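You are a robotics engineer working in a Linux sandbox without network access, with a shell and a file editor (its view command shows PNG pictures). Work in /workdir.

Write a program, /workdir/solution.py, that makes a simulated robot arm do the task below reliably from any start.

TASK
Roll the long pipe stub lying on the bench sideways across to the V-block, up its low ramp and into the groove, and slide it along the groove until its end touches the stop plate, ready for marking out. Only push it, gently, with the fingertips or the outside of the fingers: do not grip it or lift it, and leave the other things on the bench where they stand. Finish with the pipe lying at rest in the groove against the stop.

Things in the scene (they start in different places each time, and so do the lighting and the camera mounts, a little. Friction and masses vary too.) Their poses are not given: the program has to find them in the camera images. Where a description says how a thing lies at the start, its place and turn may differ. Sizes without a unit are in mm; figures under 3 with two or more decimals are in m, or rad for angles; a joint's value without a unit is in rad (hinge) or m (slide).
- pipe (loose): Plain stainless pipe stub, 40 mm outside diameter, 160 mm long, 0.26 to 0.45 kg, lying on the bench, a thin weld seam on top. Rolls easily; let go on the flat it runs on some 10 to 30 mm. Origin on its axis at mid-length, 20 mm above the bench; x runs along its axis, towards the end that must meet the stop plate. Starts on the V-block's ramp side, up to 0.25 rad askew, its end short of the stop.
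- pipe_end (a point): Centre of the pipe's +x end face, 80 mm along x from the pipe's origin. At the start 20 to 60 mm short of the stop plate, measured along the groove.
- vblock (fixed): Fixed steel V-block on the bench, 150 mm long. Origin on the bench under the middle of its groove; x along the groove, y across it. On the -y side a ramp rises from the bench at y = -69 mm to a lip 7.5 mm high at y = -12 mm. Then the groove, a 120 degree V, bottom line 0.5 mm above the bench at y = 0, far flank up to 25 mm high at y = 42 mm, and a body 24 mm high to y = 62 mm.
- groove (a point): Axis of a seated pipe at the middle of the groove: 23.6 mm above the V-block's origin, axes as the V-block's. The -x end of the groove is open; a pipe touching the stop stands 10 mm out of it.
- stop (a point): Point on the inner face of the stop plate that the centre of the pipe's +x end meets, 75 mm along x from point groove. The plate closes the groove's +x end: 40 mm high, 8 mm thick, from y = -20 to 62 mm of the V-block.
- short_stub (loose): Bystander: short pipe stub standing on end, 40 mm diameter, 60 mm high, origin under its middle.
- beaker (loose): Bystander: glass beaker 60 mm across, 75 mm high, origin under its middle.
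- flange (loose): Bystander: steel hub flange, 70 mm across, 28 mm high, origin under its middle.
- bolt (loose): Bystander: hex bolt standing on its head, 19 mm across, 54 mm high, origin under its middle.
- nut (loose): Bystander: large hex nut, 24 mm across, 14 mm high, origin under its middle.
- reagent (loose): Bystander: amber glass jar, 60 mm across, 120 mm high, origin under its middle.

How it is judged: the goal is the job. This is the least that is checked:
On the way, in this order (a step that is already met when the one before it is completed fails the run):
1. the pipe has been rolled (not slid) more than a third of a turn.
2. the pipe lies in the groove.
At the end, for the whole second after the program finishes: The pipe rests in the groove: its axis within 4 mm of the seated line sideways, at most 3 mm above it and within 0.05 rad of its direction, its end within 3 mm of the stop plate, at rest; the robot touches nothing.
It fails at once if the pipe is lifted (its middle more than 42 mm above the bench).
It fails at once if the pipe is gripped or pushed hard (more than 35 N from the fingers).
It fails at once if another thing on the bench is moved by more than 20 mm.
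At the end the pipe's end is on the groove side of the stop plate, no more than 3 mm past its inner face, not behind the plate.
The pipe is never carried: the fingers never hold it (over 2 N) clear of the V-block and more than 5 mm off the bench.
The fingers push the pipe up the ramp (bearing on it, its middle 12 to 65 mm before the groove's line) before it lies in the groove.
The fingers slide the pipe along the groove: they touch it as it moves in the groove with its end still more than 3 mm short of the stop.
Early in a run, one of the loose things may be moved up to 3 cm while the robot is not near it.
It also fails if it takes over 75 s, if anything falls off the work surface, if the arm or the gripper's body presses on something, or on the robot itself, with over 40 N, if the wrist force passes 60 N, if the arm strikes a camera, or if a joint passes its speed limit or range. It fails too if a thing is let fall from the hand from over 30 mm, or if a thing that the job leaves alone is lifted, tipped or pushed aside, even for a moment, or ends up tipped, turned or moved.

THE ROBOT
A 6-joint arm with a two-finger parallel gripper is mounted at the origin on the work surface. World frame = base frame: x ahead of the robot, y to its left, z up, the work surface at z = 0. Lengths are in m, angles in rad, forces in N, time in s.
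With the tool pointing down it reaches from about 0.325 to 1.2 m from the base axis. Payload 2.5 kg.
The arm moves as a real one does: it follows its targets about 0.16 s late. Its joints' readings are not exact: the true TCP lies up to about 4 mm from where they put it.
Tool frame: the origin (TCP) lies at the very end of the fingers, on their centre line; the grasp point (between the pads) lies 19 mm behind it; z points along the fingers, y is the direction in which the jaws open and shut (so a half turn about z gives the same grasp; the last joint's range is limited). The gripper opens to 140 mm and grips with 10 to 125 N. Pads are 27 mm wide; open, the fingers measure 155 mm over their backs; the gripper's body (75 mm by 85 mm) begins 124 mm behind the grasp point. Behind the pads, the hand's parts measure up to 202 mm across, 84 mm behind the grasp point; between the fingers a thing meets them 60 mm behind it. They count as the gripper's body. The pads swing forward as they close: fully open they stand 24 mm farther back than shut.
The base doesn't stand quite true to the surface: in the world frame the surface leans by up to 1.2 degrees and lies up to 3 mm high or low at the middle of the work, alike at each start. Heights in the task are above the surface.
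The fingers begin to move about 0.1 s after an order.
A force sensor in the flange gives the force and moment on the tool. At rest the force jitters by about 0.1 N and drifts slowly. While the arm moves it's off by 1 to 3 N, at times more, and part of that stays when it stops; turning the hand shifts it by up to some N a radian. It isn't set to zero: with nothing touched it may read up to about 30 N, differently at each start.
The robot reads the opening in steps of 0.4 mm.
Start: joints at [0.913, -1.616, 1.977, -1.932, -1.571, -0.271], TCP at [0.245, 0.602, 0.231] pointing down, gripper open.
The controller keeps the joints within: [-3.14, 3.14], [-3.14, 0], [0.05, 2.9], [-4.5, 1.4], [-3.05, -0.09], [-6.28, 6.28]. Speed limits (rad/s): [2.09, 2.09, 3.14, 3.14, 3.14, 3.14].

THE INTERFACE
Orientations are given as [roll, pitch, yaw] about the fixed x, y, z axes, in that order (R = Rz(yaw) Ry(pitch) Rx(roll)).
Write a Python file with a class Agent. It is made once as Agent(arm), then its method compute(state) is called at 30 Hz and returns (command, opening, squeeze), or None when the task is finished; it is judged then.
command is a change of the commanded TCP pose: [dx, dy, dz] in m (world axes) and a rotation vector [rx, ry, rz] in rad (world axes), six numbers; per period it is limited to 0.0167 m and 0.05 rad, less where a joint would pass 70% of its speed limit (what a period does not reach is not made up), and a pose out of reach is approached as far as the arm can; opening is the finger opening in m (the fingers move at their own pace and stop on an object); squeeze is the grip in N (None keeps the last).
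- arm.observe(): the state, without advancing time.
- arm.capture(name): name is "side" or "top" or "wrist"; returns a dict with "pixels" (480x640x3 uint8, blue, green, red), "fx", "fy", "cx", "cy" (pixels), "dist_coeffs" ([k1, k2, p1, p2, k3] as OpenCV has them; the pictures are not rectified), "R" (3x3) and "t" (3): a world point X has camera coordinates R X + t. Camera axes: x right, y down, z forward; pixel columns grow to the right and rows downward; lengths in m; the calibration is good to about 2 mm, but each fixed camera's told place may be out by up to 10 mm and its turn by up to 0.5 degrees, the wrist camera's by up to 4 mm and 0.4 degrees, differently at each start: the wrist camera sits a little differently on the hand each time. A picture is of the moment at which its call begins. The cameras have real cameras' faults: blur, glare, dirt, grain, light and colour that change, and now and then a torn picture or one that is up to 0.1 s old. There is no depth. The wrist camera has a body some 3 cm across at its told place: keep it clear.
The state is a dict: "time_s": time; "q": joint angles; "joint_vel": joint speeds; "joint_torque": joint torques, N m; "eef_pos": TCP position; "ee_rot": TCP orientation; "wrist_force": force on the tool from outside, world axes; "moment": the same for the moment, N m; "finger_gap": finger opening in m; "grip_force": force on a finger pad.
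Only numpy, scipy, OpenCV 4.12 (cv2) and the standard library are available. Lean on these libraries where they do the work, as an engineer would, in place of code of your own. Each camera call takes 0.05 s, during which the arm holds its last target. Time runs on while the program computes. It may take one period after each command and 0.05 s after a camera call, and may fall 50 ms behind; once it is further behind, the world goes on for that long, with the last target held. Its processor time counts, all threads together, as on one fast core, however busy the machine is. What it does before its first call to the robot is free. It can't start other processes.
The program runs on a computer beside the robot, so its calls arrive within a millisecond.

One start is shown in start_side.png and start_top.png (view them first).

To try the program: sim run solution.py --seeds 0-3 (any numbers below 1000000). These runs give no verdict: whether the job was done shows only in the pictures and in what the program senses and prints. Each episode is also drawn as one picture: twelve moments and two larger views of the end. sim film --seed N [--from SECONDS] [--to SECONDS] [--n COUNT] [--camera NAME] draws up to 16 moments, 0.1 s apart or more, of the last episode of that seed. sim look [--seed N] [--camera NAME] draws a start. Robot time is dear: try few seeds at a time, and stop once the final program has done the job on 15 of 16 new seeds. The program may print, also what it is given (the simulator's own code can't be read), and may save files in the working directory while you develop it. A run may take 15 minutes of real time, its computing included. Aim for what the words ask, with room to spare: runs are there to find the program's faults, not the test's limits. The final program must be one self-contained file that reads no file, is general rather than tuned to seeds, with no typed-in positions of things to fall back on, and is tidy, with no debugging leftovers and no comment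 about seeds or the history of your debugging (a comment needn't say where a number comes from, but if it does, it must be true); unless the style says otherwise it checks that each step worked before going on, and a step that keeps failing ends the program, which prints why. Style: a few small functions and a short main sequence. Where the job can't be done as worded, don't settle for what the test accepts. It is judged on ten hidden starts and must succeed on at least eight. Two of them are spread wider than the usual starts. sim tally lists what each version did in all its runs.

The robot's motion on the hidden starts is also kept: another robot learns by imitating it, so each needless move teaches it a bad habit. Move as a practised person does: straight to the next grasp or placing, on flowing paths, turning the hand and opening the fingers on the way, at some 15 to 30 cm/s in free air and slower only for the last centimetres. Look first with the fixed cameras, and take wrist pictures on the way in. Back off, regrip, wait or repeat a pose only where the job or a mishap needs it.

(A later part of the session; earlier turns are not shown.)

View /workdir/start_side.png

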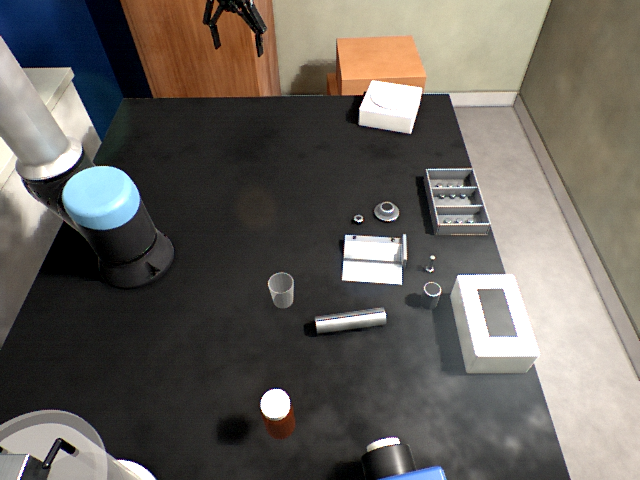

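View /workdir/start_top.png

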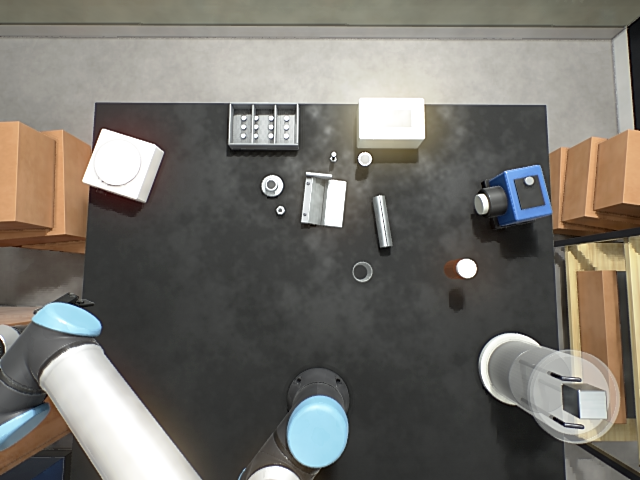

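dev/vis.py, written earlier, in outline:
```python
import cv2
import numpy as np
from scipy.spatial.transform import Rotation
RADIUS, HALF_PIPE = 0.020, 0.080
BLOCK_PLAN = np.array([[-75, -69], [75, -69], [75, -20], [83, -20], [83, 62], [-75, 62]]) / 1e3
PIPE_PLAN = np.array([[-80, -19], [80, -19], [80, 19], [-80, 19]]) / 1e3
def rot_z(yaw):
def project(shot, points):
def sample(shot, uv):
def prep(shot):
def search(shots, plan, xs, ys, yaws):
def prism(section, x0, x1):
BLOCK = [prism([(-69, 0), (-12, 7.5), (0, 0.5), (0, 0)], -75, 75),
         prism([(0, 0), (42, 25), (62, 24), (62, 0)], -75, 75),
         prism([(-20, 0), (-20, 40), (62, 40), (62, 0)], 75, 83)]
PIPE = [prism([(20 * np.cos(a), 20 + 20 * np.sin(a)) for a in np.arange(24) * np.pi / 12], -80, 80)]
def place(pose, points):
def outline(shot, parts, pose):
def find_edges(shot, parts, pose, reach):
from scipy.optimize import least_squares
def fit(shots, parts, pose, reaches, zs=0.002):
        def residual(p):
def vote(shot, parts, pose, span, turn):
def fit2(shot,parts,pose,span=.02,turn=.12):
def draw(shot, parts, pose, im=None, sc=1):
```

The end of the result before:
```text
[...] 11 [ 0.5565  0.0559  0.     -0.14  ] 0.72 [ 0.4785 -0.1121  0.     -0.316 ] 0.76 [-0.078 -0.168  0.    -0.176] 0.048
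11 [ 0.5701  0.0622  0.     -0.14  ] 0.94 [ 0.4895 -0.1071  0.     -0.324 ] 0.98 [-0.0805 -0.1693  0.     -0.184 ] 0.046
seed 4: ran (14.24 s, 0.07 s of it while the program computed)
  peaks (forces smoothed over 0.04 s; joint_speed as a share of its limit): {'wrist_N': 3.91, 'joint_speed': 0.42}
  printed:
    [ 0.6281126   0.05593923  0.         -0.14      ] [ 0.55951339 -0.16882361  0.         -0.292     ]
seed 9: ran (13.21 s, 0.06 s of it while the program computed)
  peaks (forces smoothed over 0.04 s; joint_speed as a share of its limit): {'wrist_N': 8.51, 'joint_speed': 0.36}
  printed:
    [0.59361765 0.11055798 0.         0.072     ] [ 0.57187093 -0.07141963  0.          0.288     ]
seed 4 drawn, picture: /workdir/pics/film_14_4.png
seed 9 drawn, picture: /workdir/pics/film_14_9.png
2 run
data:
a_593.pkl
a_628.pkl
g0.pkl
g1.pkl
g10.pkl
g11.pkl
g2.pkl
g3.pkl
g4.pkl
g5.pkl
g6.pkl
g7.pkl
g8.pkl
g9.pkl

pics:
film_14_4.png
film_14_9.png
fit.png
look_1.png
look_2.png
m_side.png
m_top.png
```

```bash
cd /workdir; cat > dev/w.py <<'E'
import pickle,sys,cv2,numpy as np
log,shots,b,p=pickle.load(open(sys.argv[1],'rb'))
ims=[cv2.resize(s['pixels'],(400,300),interpolation=cv2.INTER_AREA) for s in shots[3:]]
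while len(ims)%5: ims.append(ims[0]*0)
cv2.imwrite(sys.argv[2],np.vstack([np.hstack(ims[i:i+5]) for i in range(0,len(ims),5)]))
E
python3 dev/w.py data/a_593.pkl pics/w1.png; python3 dev/w.py data/a_628.pkl pics/w2.png
```

View /workdir/pics/w1.png

View /workdir/pics/w2.png

View /workdir/pics/film_14_9.png

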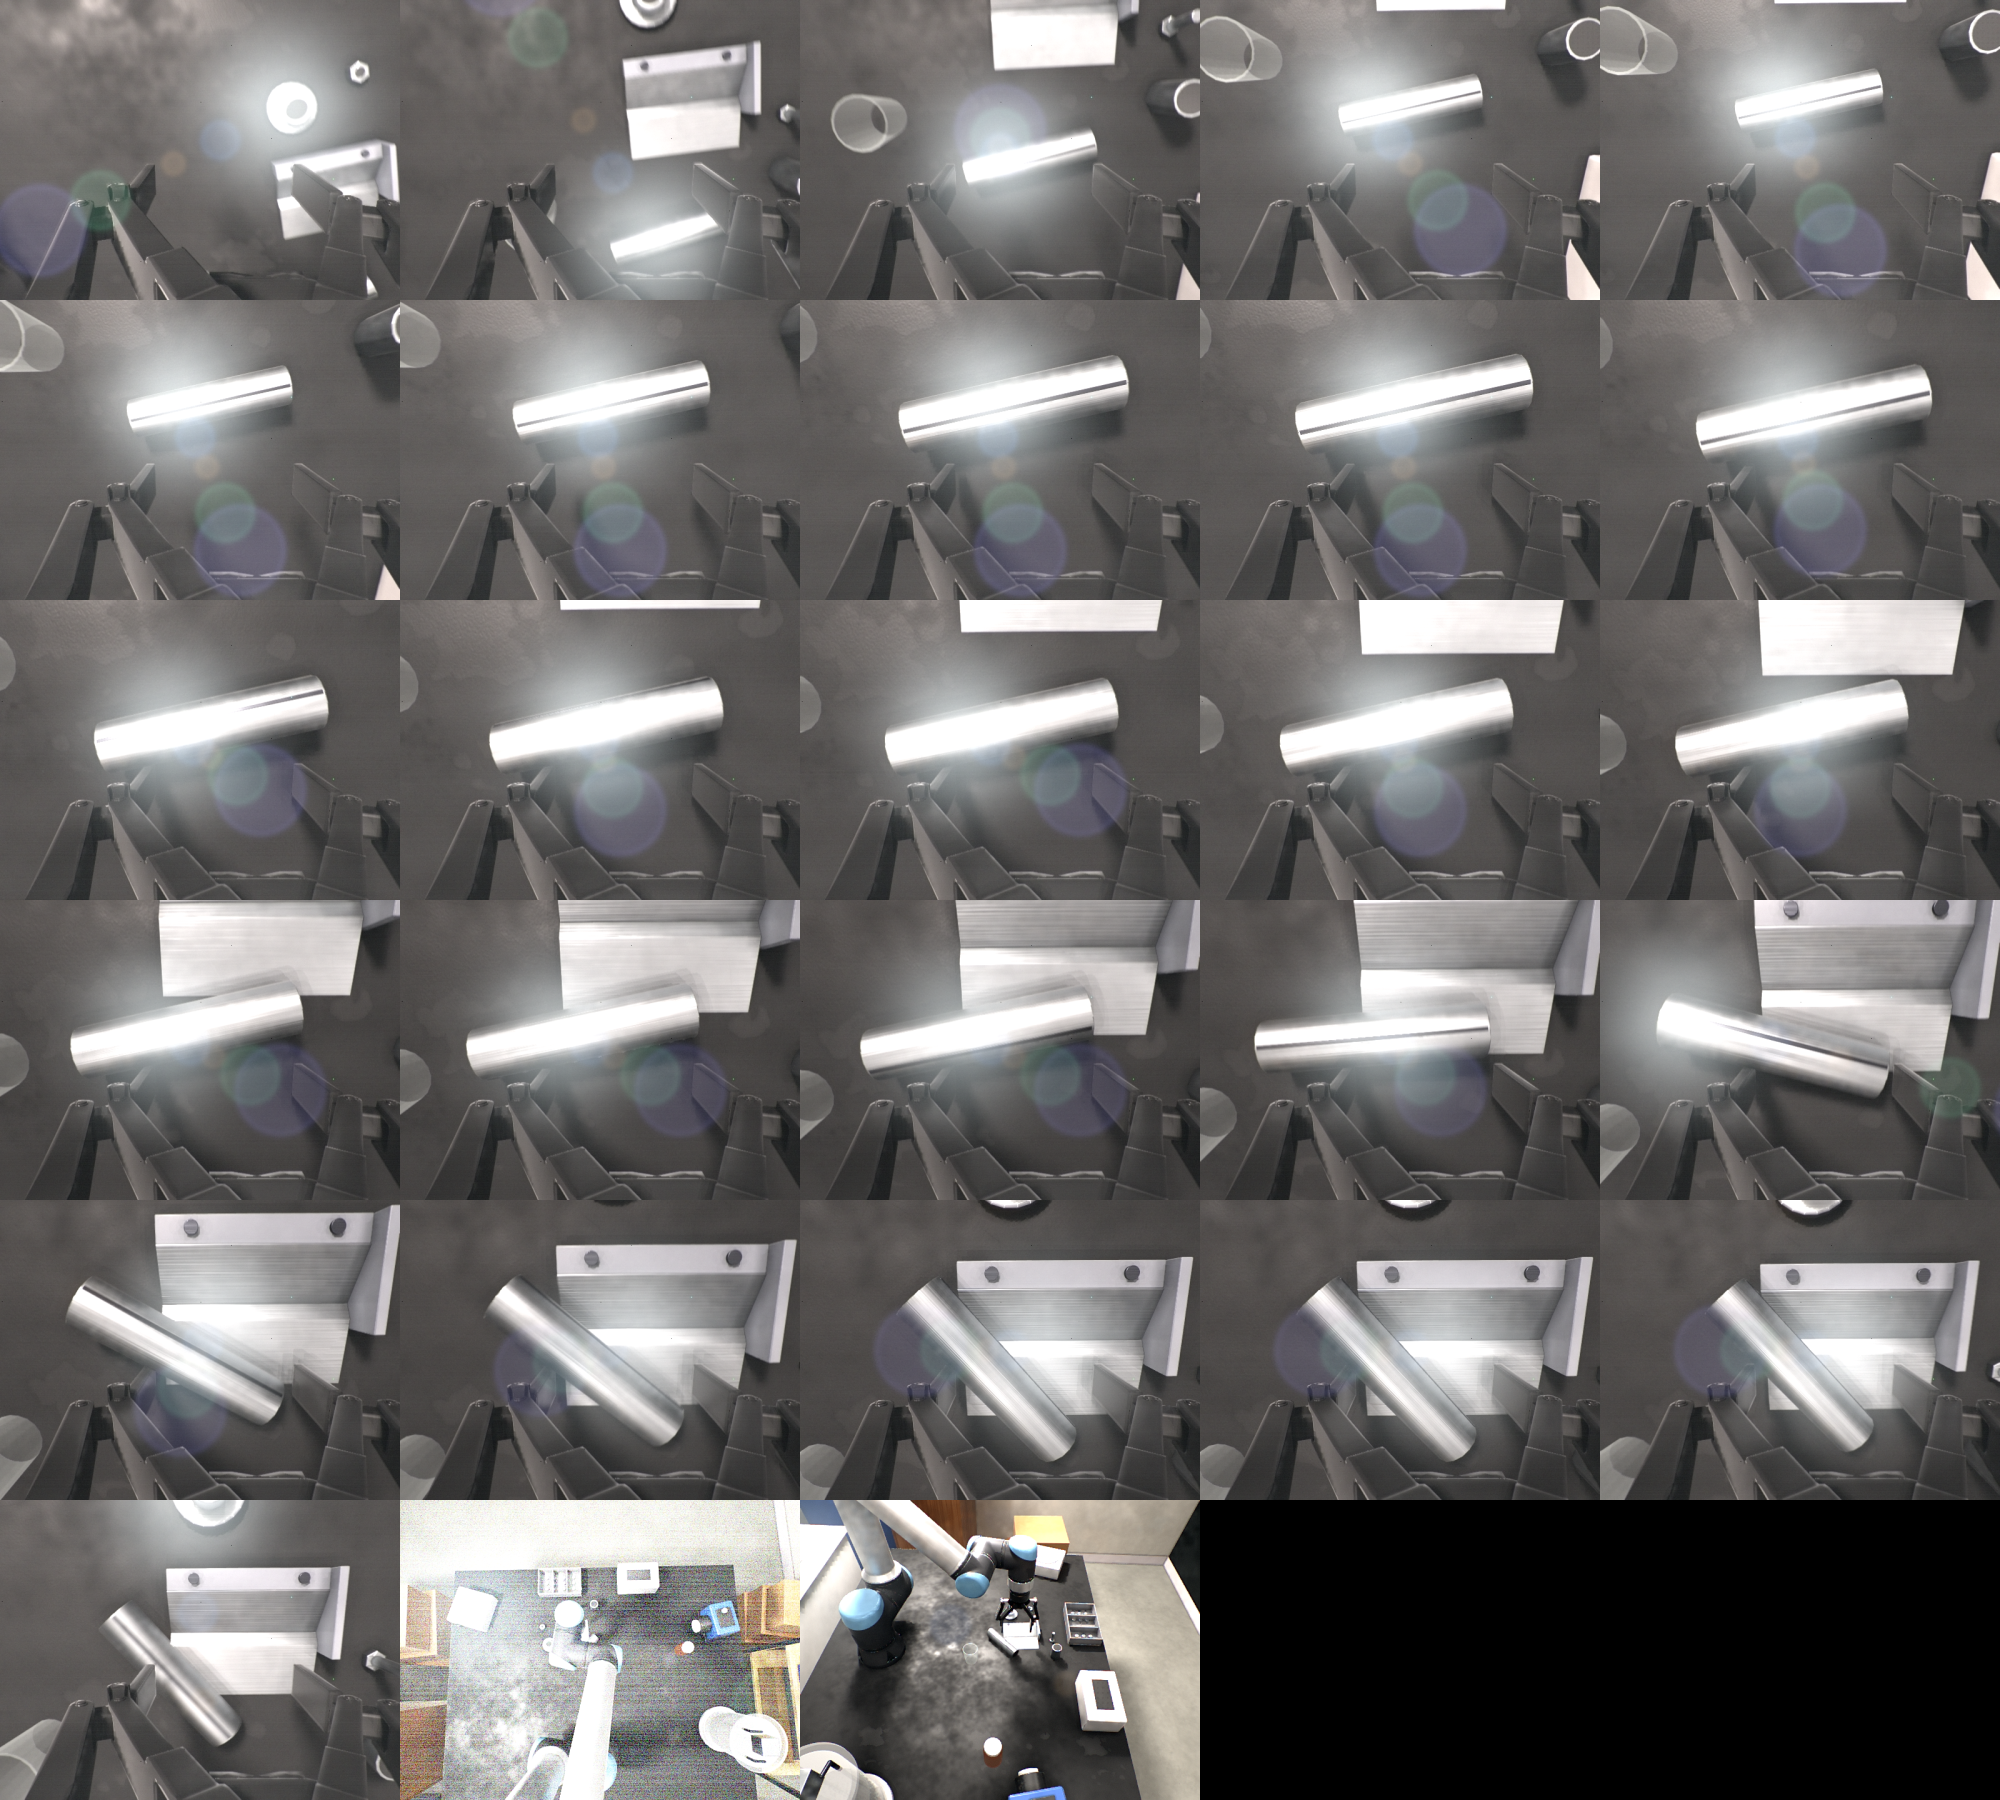

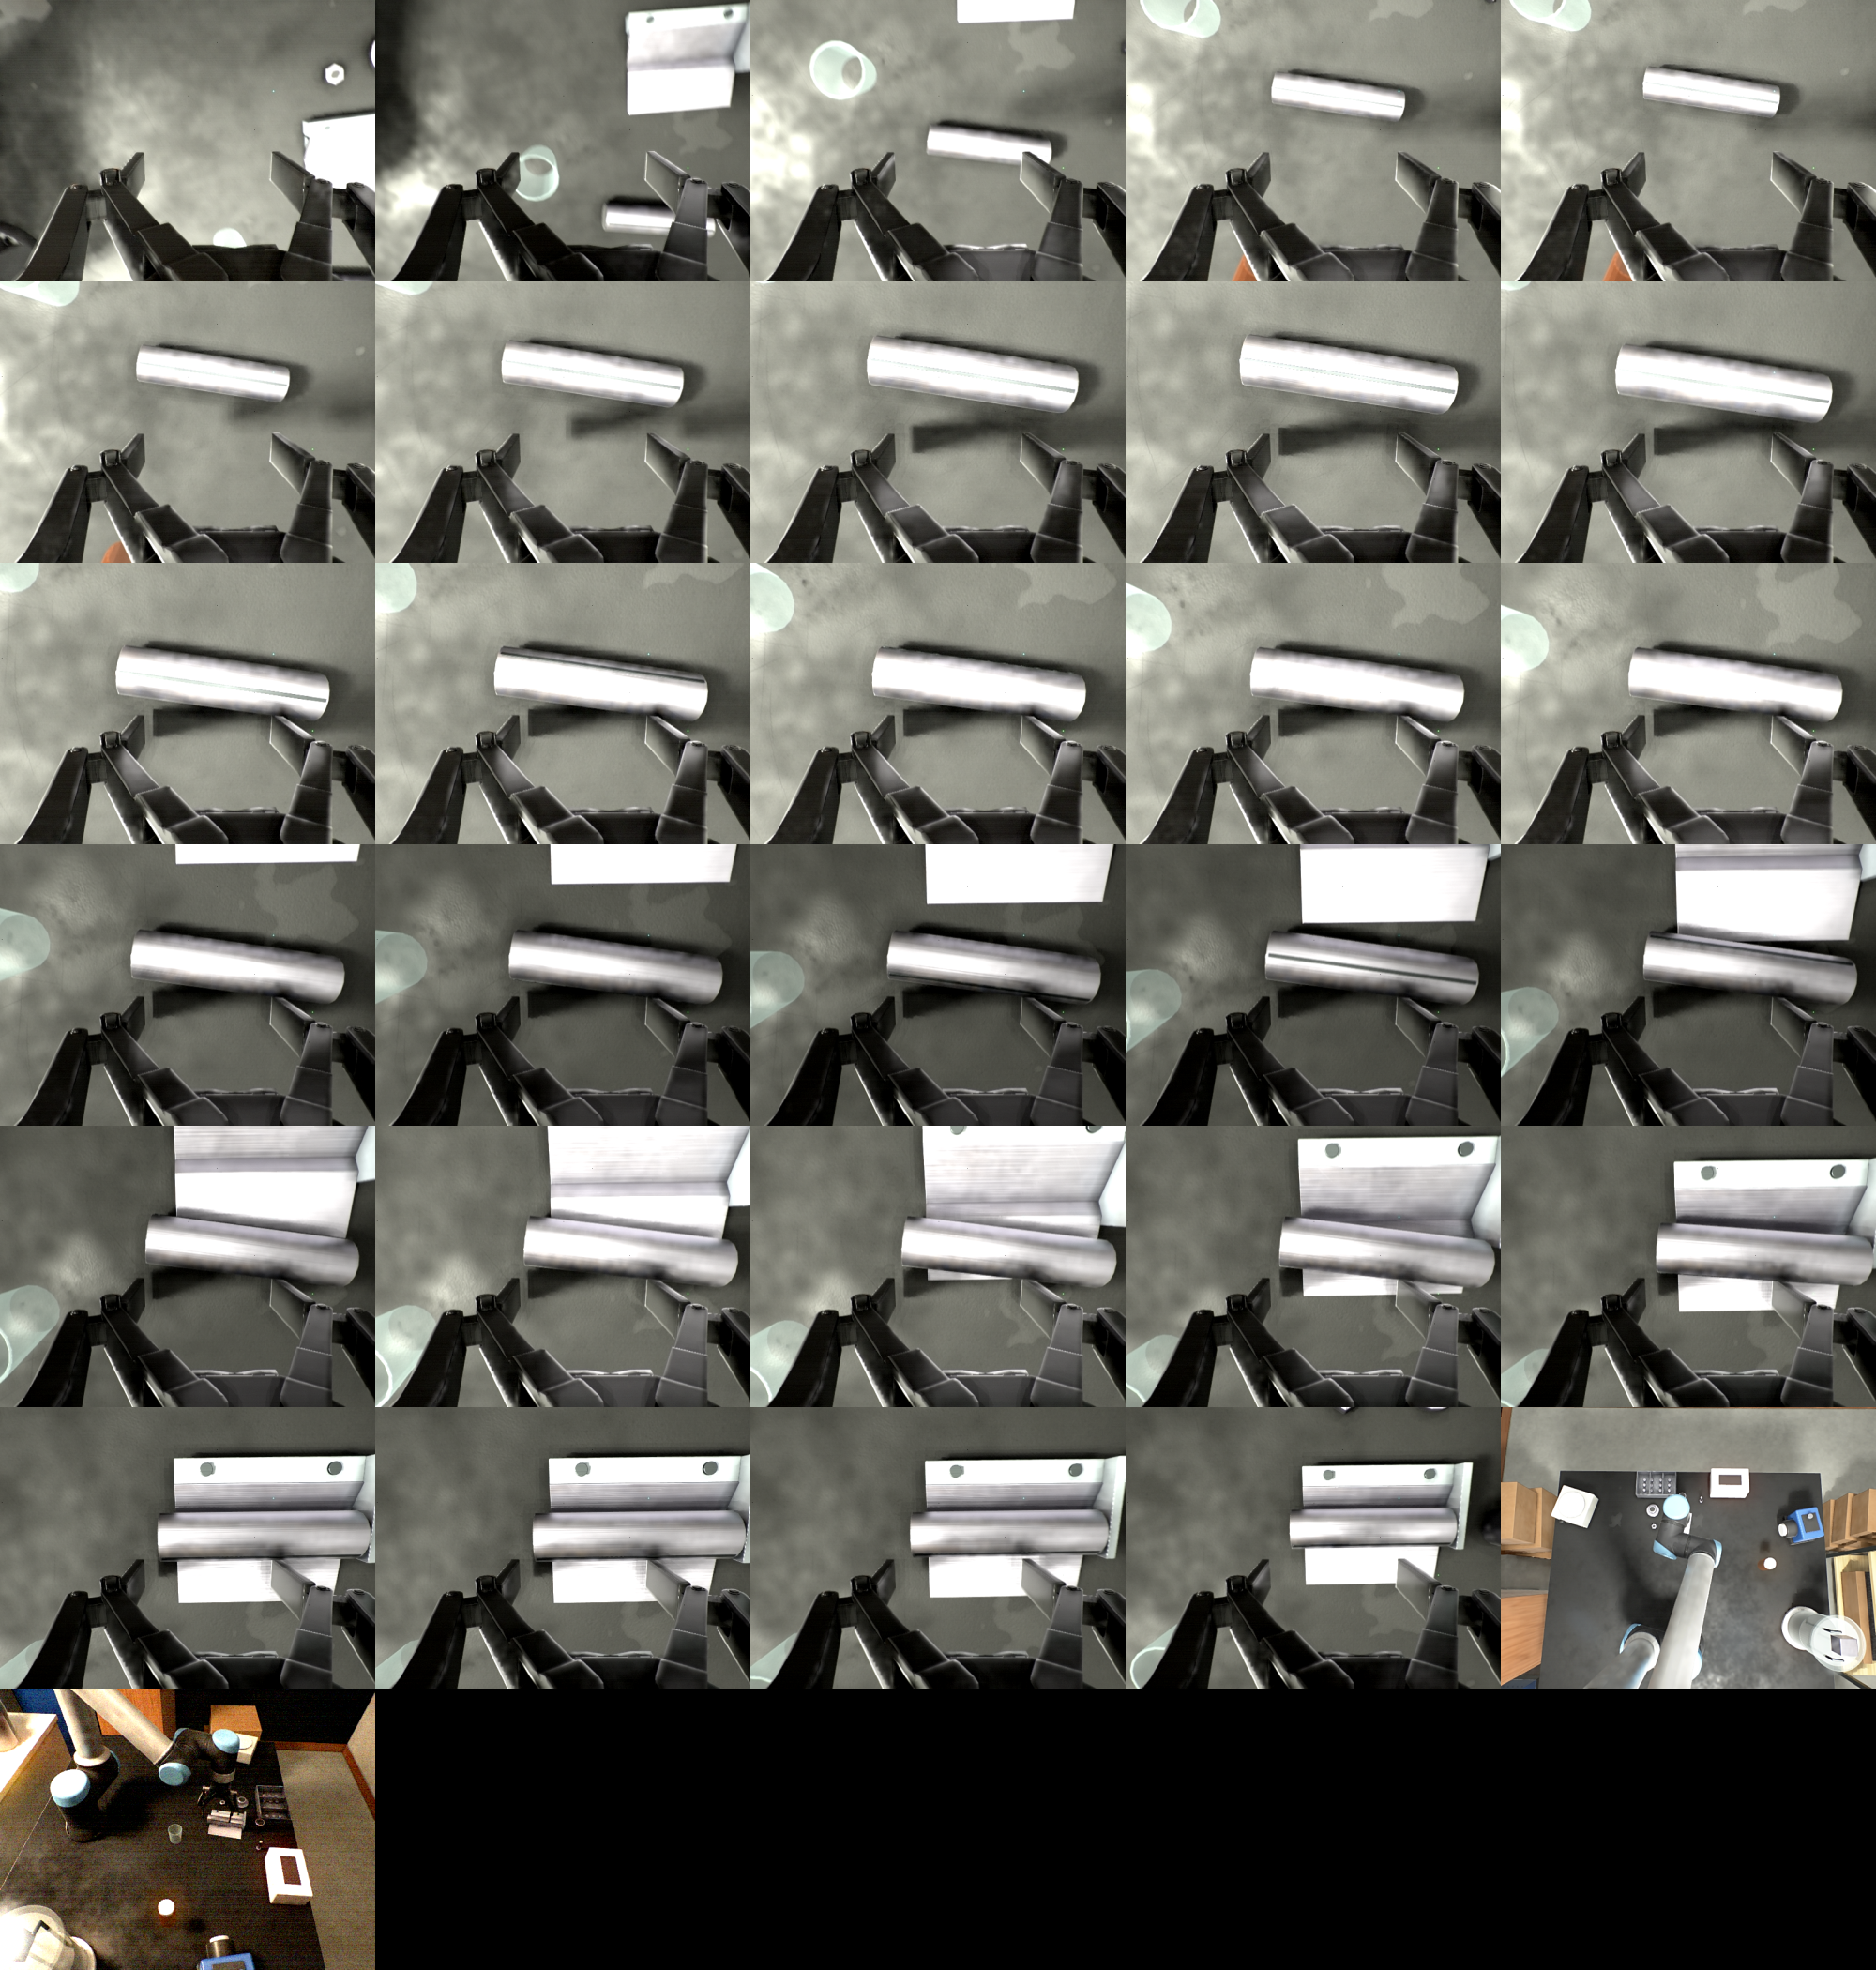

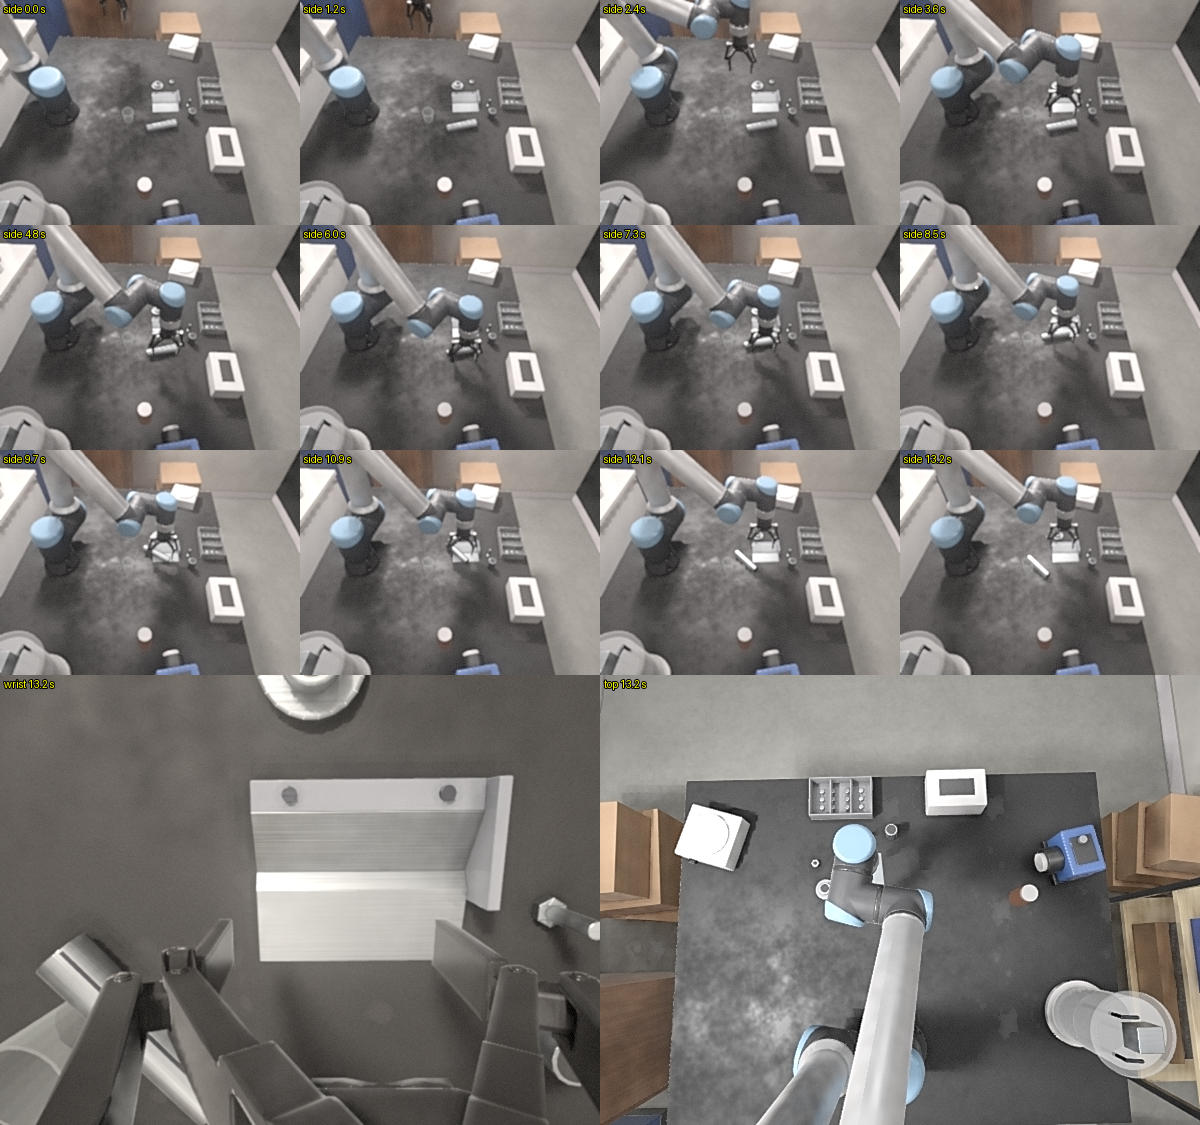

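```bash
cd /workdir; python3 -c "import matplotlib; print(matplotlib.__version__)"; cat > dev/f.py <<'E'
import pickle,sys,numpy as np
sys.path.insert(0,'dev'); from vis import *
np.set_printoptions(precision=2,suppress=True,linewidth=200)
log,shots,b,p=pickle.load(open(sys.argv[1],'rb'))
Rb=rot_z(b[3]); F=np.array([l[0]['wrist_force'] for l in log])@Rb
i0=int(sys.argv[2]); F-=F[i0-3:i0].mean(0)
for i in range(i0-6,len(log)-3,3):
    s,c=log[i]; print(round(s['time_s'],2),Rb.T@(s['eef_pos']-b[:3])*1e3,Rb.T@(c-s['eef_pos'])*1e3,F[i:i+3].mean(0),round(s['finger_gap'],4))
E
python3 dev/f.py data/a_628.pkl 153;python3 dev/f.py data/a_593.pkl 153
```

```text
5.62 [ -36.6  -297.06   -0.08] [ 0.04 -0.08 -0.32] [ 0.05  0.01 -0.28] 0.1099
5.72 [ -36.56 -297.11   -0.3 ] [ 0.   -0.02 -0.1 ] [ 0.  0. -0.] 0.1099
5.83 [ -36.56 -297.14   -0.36] [-0.    0.   -0.04] [-0.02 -0.23 -0.06] 0.1099
5.97 [ -36.53 -296.56   -0.37] [-0.04  5.46 -0.02] [ 0.64 -0.88 -0.45] 0.1099
6.08 [ -36.5  -293.19   -0.36] [-0.07  8.13 -0.04] [ 0.48 -0.95 -0.49] 0.1099
6.22 [ -36.54 -285.35   -0.38] [-0.02  6.32 -0.01] [ 0.23 -0.42  0.67] 0.1099
6.33 [ -36.52 -281.06   -0.37] [-0.04  8.06 -0.03] [-0.15 -1.66  0.12] 0.1099
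6.42 [ -36.53 -275.83   -0.39] [-0.03  8.87 -0.  ] [ 0.21 -0.8  -0.11] 0.1099
6.58 [ -36.5  -267.94   -0.34] [-0.06  7.01 -0.05] [ 0.22 -0.83 -0.08] 0.1099
6.67 [ -36.49 -263.36   -0.35] [-0.07  8.47 -0.05] [ 0.7 -0.7 -0.1] 0.1099
6.78 [ -36.46 -257.96   -0.31] [-0.1   9.1  -0.09] [ 0.15 -1.01  0.09] 0.1099
6.92 [ -36.53 -250.41   -0.39] [-0.04  7.58 -0.01] [ 0.99 -0.8   0.34] 0.1099
7.03 [ -36.53 -245.5    -0.4 ] [-0.04  8.71 -0.  ] [ 0.2  -1.57  0.73] 0.1099
7.17 [ -36.5  -237.22   -0.34] [-0.06  6.46 -0.06] [ 0.31 -0.58  0.2 ] 0.1099
7.28 [ -36.52 -232.82   -0.38] [-0.04  8.1  -0.02] [ 0.9  -0.39  0.41] 0.1099
7.38 [ -36.5  -227.67   -0.35] [-0.06  8.99 -0.05] [-0.08 -1.47  0.24] 0.1099
7.53 [ -36.55 -219.61   -0.39] [-0.01  6.96 -0.  ] [-0.06 -0.65  0.21] 0.1099
7.62 [ -36.51 -215.07   -0.39] [-0.05  8.46 -0.01] [ 0.54 -1.24  0.66] 0.1099
7.72 [ -36.47 -209.65   -0.31] [-0.1   9.07 -0.09] [ 0.95 -0.2  -0.23] 0.1099
7.88 [ -36.5  -202.15   -0.36] [-0.06  7.6  -0.03] [ 0.48 -0.26  0.34] 0.1099
7.97 [ -36.46 -197.31   -0.32] [-0.1   8.8  -0.08] [ 0.25 -0.47 -0.13] 0.1099
8.12 [ -36.47 -188.93   -0.33] [-0.09  6.46 -0.07] [ 0.74 -0.75 -0.27] 0.1099
8.22 [ -36.54 -184.52   -0.36] [-0.03  8.08 -0.04] [ 0.45 -0.73  0.68] 0.1099
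8.32 [ -36.45 -179.42   -0.34] [-0.11  9.02 -0.06] [-0.23 -0.16  0.02] 0.1099
8.47 [ -36.59 -171.34   -0.43] [0.03 6.97 0.03] [-0.26 -0.54 -0.29] 0.1099
8.57 [ -36.52 -166.84   -0.36] [-0.04  8.5  -0.04] [ 0.25 -2.21 -0.03] 0.1099
8.68 [ -36.47 -161.35   -0.35] [-0.09  9.05 -0.05] [ 0.44 -0.39 -0.19] 0.1099
8.82 [ -36.54 -153.87   -0.38] [-0.02  7.6  -0.02] [ 0.31 -0.76  0.08] 0.1099
8.93 [ -36.52 -148.96   -0.38] [-0.04  8.73 -0.01] [ 0.42 -0.99  0.46] 0.1099
9.07 [ -36.52 -140.64   -0.37] [-0.04  6.44 -0.03] [ 0.65 -0.64  1.  ] 0.1099
9.18 [ -36.48 -136.25   -0.34] [-0.08  8.09 -0.06] [ 0.18 -1.45  1.22] 0.1099
9.28 [ -36.44 -131.13   -0.32] [-0.13  9.   -0.08] [ 0.47 -0.57  0.24] 0.1099
9.43 [ -36.53 -123.09   -0.36] [-0.03  7.   -0.03] [ 0.37 -0.6   0.53] 0.1099
9.53 [ -36.54 -118.51   -0.38] [-0.02  8.45 -0.02] [ 0.33 -2.39  1.2 ] 0.1099
9.62 [ -36.4  -113.2    -0.29] [-0.17  9.17 -0.11] [ 0.54 -2.09  1.11] 0.1099
9.78 [ -36.45 -105.69   -0.31] [-0.12  7.66  0.09] [ 0.67 -2.88  1.64] 0.1099
9.88 [ -36.37 -100.86   -0.15] [-0.19  8.74  0.48] [-0.13 -3.01  1.75] 0.1099
9.97 [-36.3  -95.39   0.3 ] [-0.26  9.17  0.58] [ 0.08 -3.46  1.83] 0.1099
10.12 [-36.31 -87.38   0.97] [-0.25  7.08  0.45] [-0.33 -3.44  2.23] 0.1099
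10.22 [-36.22 -82.97   1.45] [-0.34  8.58  0.52] [ 0.03 -3.6   2.28] 0.1099
10.32 [-36.24 -77.59   1.94] [-0.32  9.1   0.58] [-0.35 -2.7   1.07] 0.1099
10.47 [-36.3  -70.21   2.57] [-0.27  7.64  0.48] [-0.3  -4.16  1.87] 0.1099
10.57 [-36.25 -65.49   3.05] [-0.31  8.82  0.56] [ 0.01 -3.77  1.67] 0.1099
10.72 [-36.26 -57.31   3.78] [-0.3   6.55  0.37] [-0.22 -3.29  0.78] 0.1099
10.82 [-36.27 -53.02   4.15] [-0.3   8.17  0.54] [ 0.14 -2.33  1.25] 0.1099
10.93 [-36.4  -47.79   4.55] [-0.17  8.85  0.69] [ 0.57 -0.26  0.05] 0.1099
11.07 [-36.47 -39.91   5.21] [-0.09  4.91  0.39] [ 0.09 -0.1   0.26] 0.1099
11.18 [-36.56 -36.7    5.46] [-0.    1.7   0.14] [-0.12 -0.24  0.37] 0.1099
11.28 [-36.57 -35.52   5.56] [0.   0.52 0.04] [-0.32 -0.23  0.29] 0.1099
11.38 [-36.52 -35.13   5.65] [-0.04  0.13 -0.04] [-0.47 -0.03  0.39] 0.1099
11.53 [-36.55 -35.03   5.62] [-0.02  0.03 -0.02] [-0.36 -0.13  0.35] 0.1099
11.62 [-36.54 -34.98   5.64] [-0.03 -0.02 -0.03] [-0.23 -0.06  0.31] 0.1099
11.72 [-36.57 -34.97   5.6 ] [ 0.01 -0.03 -0.  ] [-0.25 -0.11  0.35] 0.1099
11.82 [-36.56 -35.     5.61] [-0.   -0.   -0.01] [-0.14 -0.05  0.35] 0.1099
11.97 [-36.55 -35.01   5.61] [-0.01  0.01  0.3 ] [ 0.03 -0.17  0.07] 0.1099
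12.07 [-36.65 -34.99   5.96] [ 0.09 -0.01  4.08] [ 0.31 -0.16 -0.51] 0.1099
12.18 [-36.7  -34.97   8.59] [ 0.14 -0.03  9.34] [-0.03  0.35 -0.81] 0.1099
12.28 [-36.7  -34.97  14.53] [ 0.14 -0.03 13.64] [ 0.25 -0.05 -0.19] 0.1099
12.43 [-36.45 -35.01  27.91] [-0.11  0.01 11.44] [ 0.31 -0.9  -0.47] 0.1099
12.53 [-36.52 -35.01  35.62] [-0.05  0.01 14.43] [ 0.12 -0.2  -0.86] 0.1099
12.62 [-36.5  -35.    44.83] [-0.07  0.   14.05] [ 0.21 -0.03  0.41] 0.1099
5.61 [ -34.82 -244.9    -0.07] [ 0.04 -0.05 -0.32] [-0.38  0.26  0.03] 0.1099
5.71 [ -34.75 -244.91   -0.28] [-0.03 -0.03 -0.12] [ 0. -0.  0.] 0.1099
5.81 [ -34.75 -244.9    -0.35] [-0.03 -0.04 -0.05] [-0.24 -0.18 -0.11] 0.1099
5.96 [ -34.7  -244.34   -0.36] [-0.08  5.44 -0.03] [ 0.25  0.17 -0.16] 0.1099
6.06 [ -34.7  -240.97   -0.36] [-0.08  8.11 -0.03] [ 0.43 -0.45 -0.04] 0.1099
6.21 [ -34.7  -233.16   -0.35] [-0.08  6.34 -0.05] [ 0.2 -0.5 -0.9] 0.1099
6.31 [ -34.69 -228.95   -0.33] [-0.09  8.17 -0.07] [-0.24 -1.61 -0.01] 0.1099
6.41 [ -34.66 -223.75   -0.3 ] [-0.13  9.   -0.1 ] [ 0.01 -0.16 -0.69] 0.1099
6.56 [ -34.72 -215.69   -0.36] [-0.06  6.98 -0.04] [-0.25  0.68 -0.6 ] 0.1099
6.66 [ -34.74 -211.08   -0.41] [-0.04  8.41  0.01] [ 0.02 -1.11 -0.06] 0.1099
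6.76 [ -34.63 -205.76   -0.31] [-0.15  9.13 -0.08] [-0.04 -0.18 -0.5 ] 0.1099
6.91 [ -34.73 -198.18   -0.36] [-0.05  7.59 -0.03] [-0.26 -0.77 -0.15] 0.1099
7.01 [ -34.71 -193.26   -0.39] [-0.07  8.71 -0.01] [-0.46 -1.12 -0.13] 0.1099
7.16 [ -34.65 -185.     -0.31] [-0.13  6.49 -0.09] [ 0.42 -0.56 -1.01] 0.1099
7.26 [ -34.69 -180.56   -0.35] [-0.09  8.09 -0.04] [-0.22 -0.56 -0.48] 0.1099
7.36 [ -34.75 -175.32   -0.39] [-0.04  8.89 -0.  ] [-0.78 -0.91 -0.1 ] 0.1099
7.51 [ -34.66 -167.44   -0.33] [-0.12  7.04 -0.07] [-0.4  -0.42 -0.23] 0.1099
7.61 [ -34.71 -162.79   -0.38] [-0.08  8.44 -0.02] [-0.37 -0.28 -0.3 ] 0.1099
7.71 [ -34.71 -157.33   -0.37] [-0.07  9.02 -0.03] [ 0.15 -0.07 -0.5 ] 0.1099
7.86 [ -34.7  -149.87   -0.35] [-0.09  7.59 -0.04] [ 0.02 -0.18 -1.34] 0.1099
7.96 [ -34.69 -144.93   -0.36] [-0.09  8.7  -0.03] [-0.11 -0.25 -0.36] 0.1099
8.11 [ -34.66 -136.71   -0.33] [-0.12  6.52 -0.07] [-0.75  0.14 -0.17] 0.1099
8.21 [ -34.71 -132.23   -0.36] [-0.07  8.07 -0.03] [ 0.22 -1.6  -0.13] 0.1099
8.31 [ -34.64 -127.19   -0.29] [-0.14  9.08 -0.11] [-0.24 -1.76  0.62] 0.1099
8.46 [ -34.64 -119.19   -0.29] [-0.15  7.11 -0.11] [-0.65 -2.1   0.4 ] 0.1099
8.56 [ -34.58 -114.69   -0.25] [-0.2   8.66 -0.15] [-0.39 -1.37  1.16] 0.1099
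8.66 [ -34.56 -109.21   -0.25] [-0.23  9.21 -0.15] [ 0.29 -0.79  0.38] 0.1099
8.81 [ -34.65 -101.63   -0.25] [-0.13  7.54  0.39] [ 0.44 -2.3   0.89] 0.1099
8.91 [-34.56 -96.92   0.11] [-0.22  8.74  0.59] [ 0.18 -1.53 -0.3 ] 0.1099
9.06 [-34.72 -88.66   0.72] [-0.07  6.38  0.52] [-1.73 -2.19  0.56] 0.1099
9.16 [-34.67 -84.44   1.17] [-0.11  8.08  0.61] [-0.89 -2.58  1.79] 0.1099
9.26 [-34.68 -79.38   1.63] [-0.11  8.93  0.7 ] [-1.24 -2.33  0.97] 0.1099
9.41 [-34.69 -71.56   2.34] [-0.09  7.02  0.54] [-2.09 -4.51  2.6 ] 0.1099
9.51 [-34.65 -67.28   2.82] [-0.13  8.64  0.6 ] [-2.47 -5.5   2.92] 0.1099
9.61 [-34.6  -61.85   3.34] [-0.18  9.12  0.63] [-1.26 -1.95  1.13] 0.1099
9.76 [-34.66 -54.4    3.91] [-0.12  7.58  0.6 ] [-0.85 -2.4   1.58] 0.1099
9.86 [-34.66 -49.6    4.36] [-0.12  8.69  0.7 ] [-0.61 -2.48  1.47] 0.1099
10.01 [-34.7  -41.37   5.06] [-0.08  6.37  0.54] [-0.94 -0.64 -0.19] 0.1099
10.11 [-34.72 -37.57   5.42] [-0.07  2.57  0.18] [-1.28 -3.12  0.97] 0.1099
10.21 [-34.72 -36.09   5.63] [-0.06  1.09 -0.02] [-1.67 -6.41  1.9 ] 0.1099
10.31 [-34.69 -35.68   5.71] [-0.1   0.68 -0.11] [-1.98 -7.58  1.89] 0.1099
10.41 [-34.67 -35.6    5.76] [-0.11  0.6  -0.16] [-1.94 -7.97  1.89] 0.1099
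10.56 [-34.65 -35.6    5.76] [-0.13  0.6  -0.15] [-2.09 -8.03  1.94] 0.1099
10.66 [-34.66 -35.59   5.75] [-0.12  0.59 -0.14] [-2.14 -8.22  1.91] 0.1099
10.76 [-34.64 -35.56   5.76] [-0.14  0.56 -0.16] [-2.1  -8.07  2.13] 0.1099
10.86 [-34.6  -35.57   5.79] [-0.18  0.57 -0.19] [-2.1  -8.11  1.98] 0.1099
11.01 [-34.68 -35.53   5.85] [-0.1   0.53  2.33] [-1.87 -5.25 -0.1 ] 0.1099
11.11 [-34.82 -35.26   7.41] [0.04 0.26 7.56] [-0.95 -0.61 -0.86] 0.1099
11.21 [-35.01 -34.97  12.14] [ 0.22 -0.03 12.44] [-0.24 -0.42 -1.63] 0.1099
11.31 [-34.92 -34.96  20.06] [ 0.13 -0.04 15.54] [ 0.02 -0.76 -0.65] 0.1099
11.46 [-34.6  -34.99  32.97] [-0.18 -0.01 13.65] [-0.22 -0.58 -0.44] 0.1099
11.56 [-34.77 -34.96  41.61] [-0.02 -0.04 14.61] [-0.87 -0.81 -1.09] 0.1099
11.66 [-34.63 -35.    51.04] [-0.15 -0.   11.99] [-1.02 -0.39 -1.36] 0.1099
Traceback (most recent call last):
  File "<string>", line 1, in <module>
    import matplotlib; print(matplotlib.__version__)
    ^^^^^^^^^^^^^^^^^
ModuleNotFoundError: No module named 'matplotlib'
```

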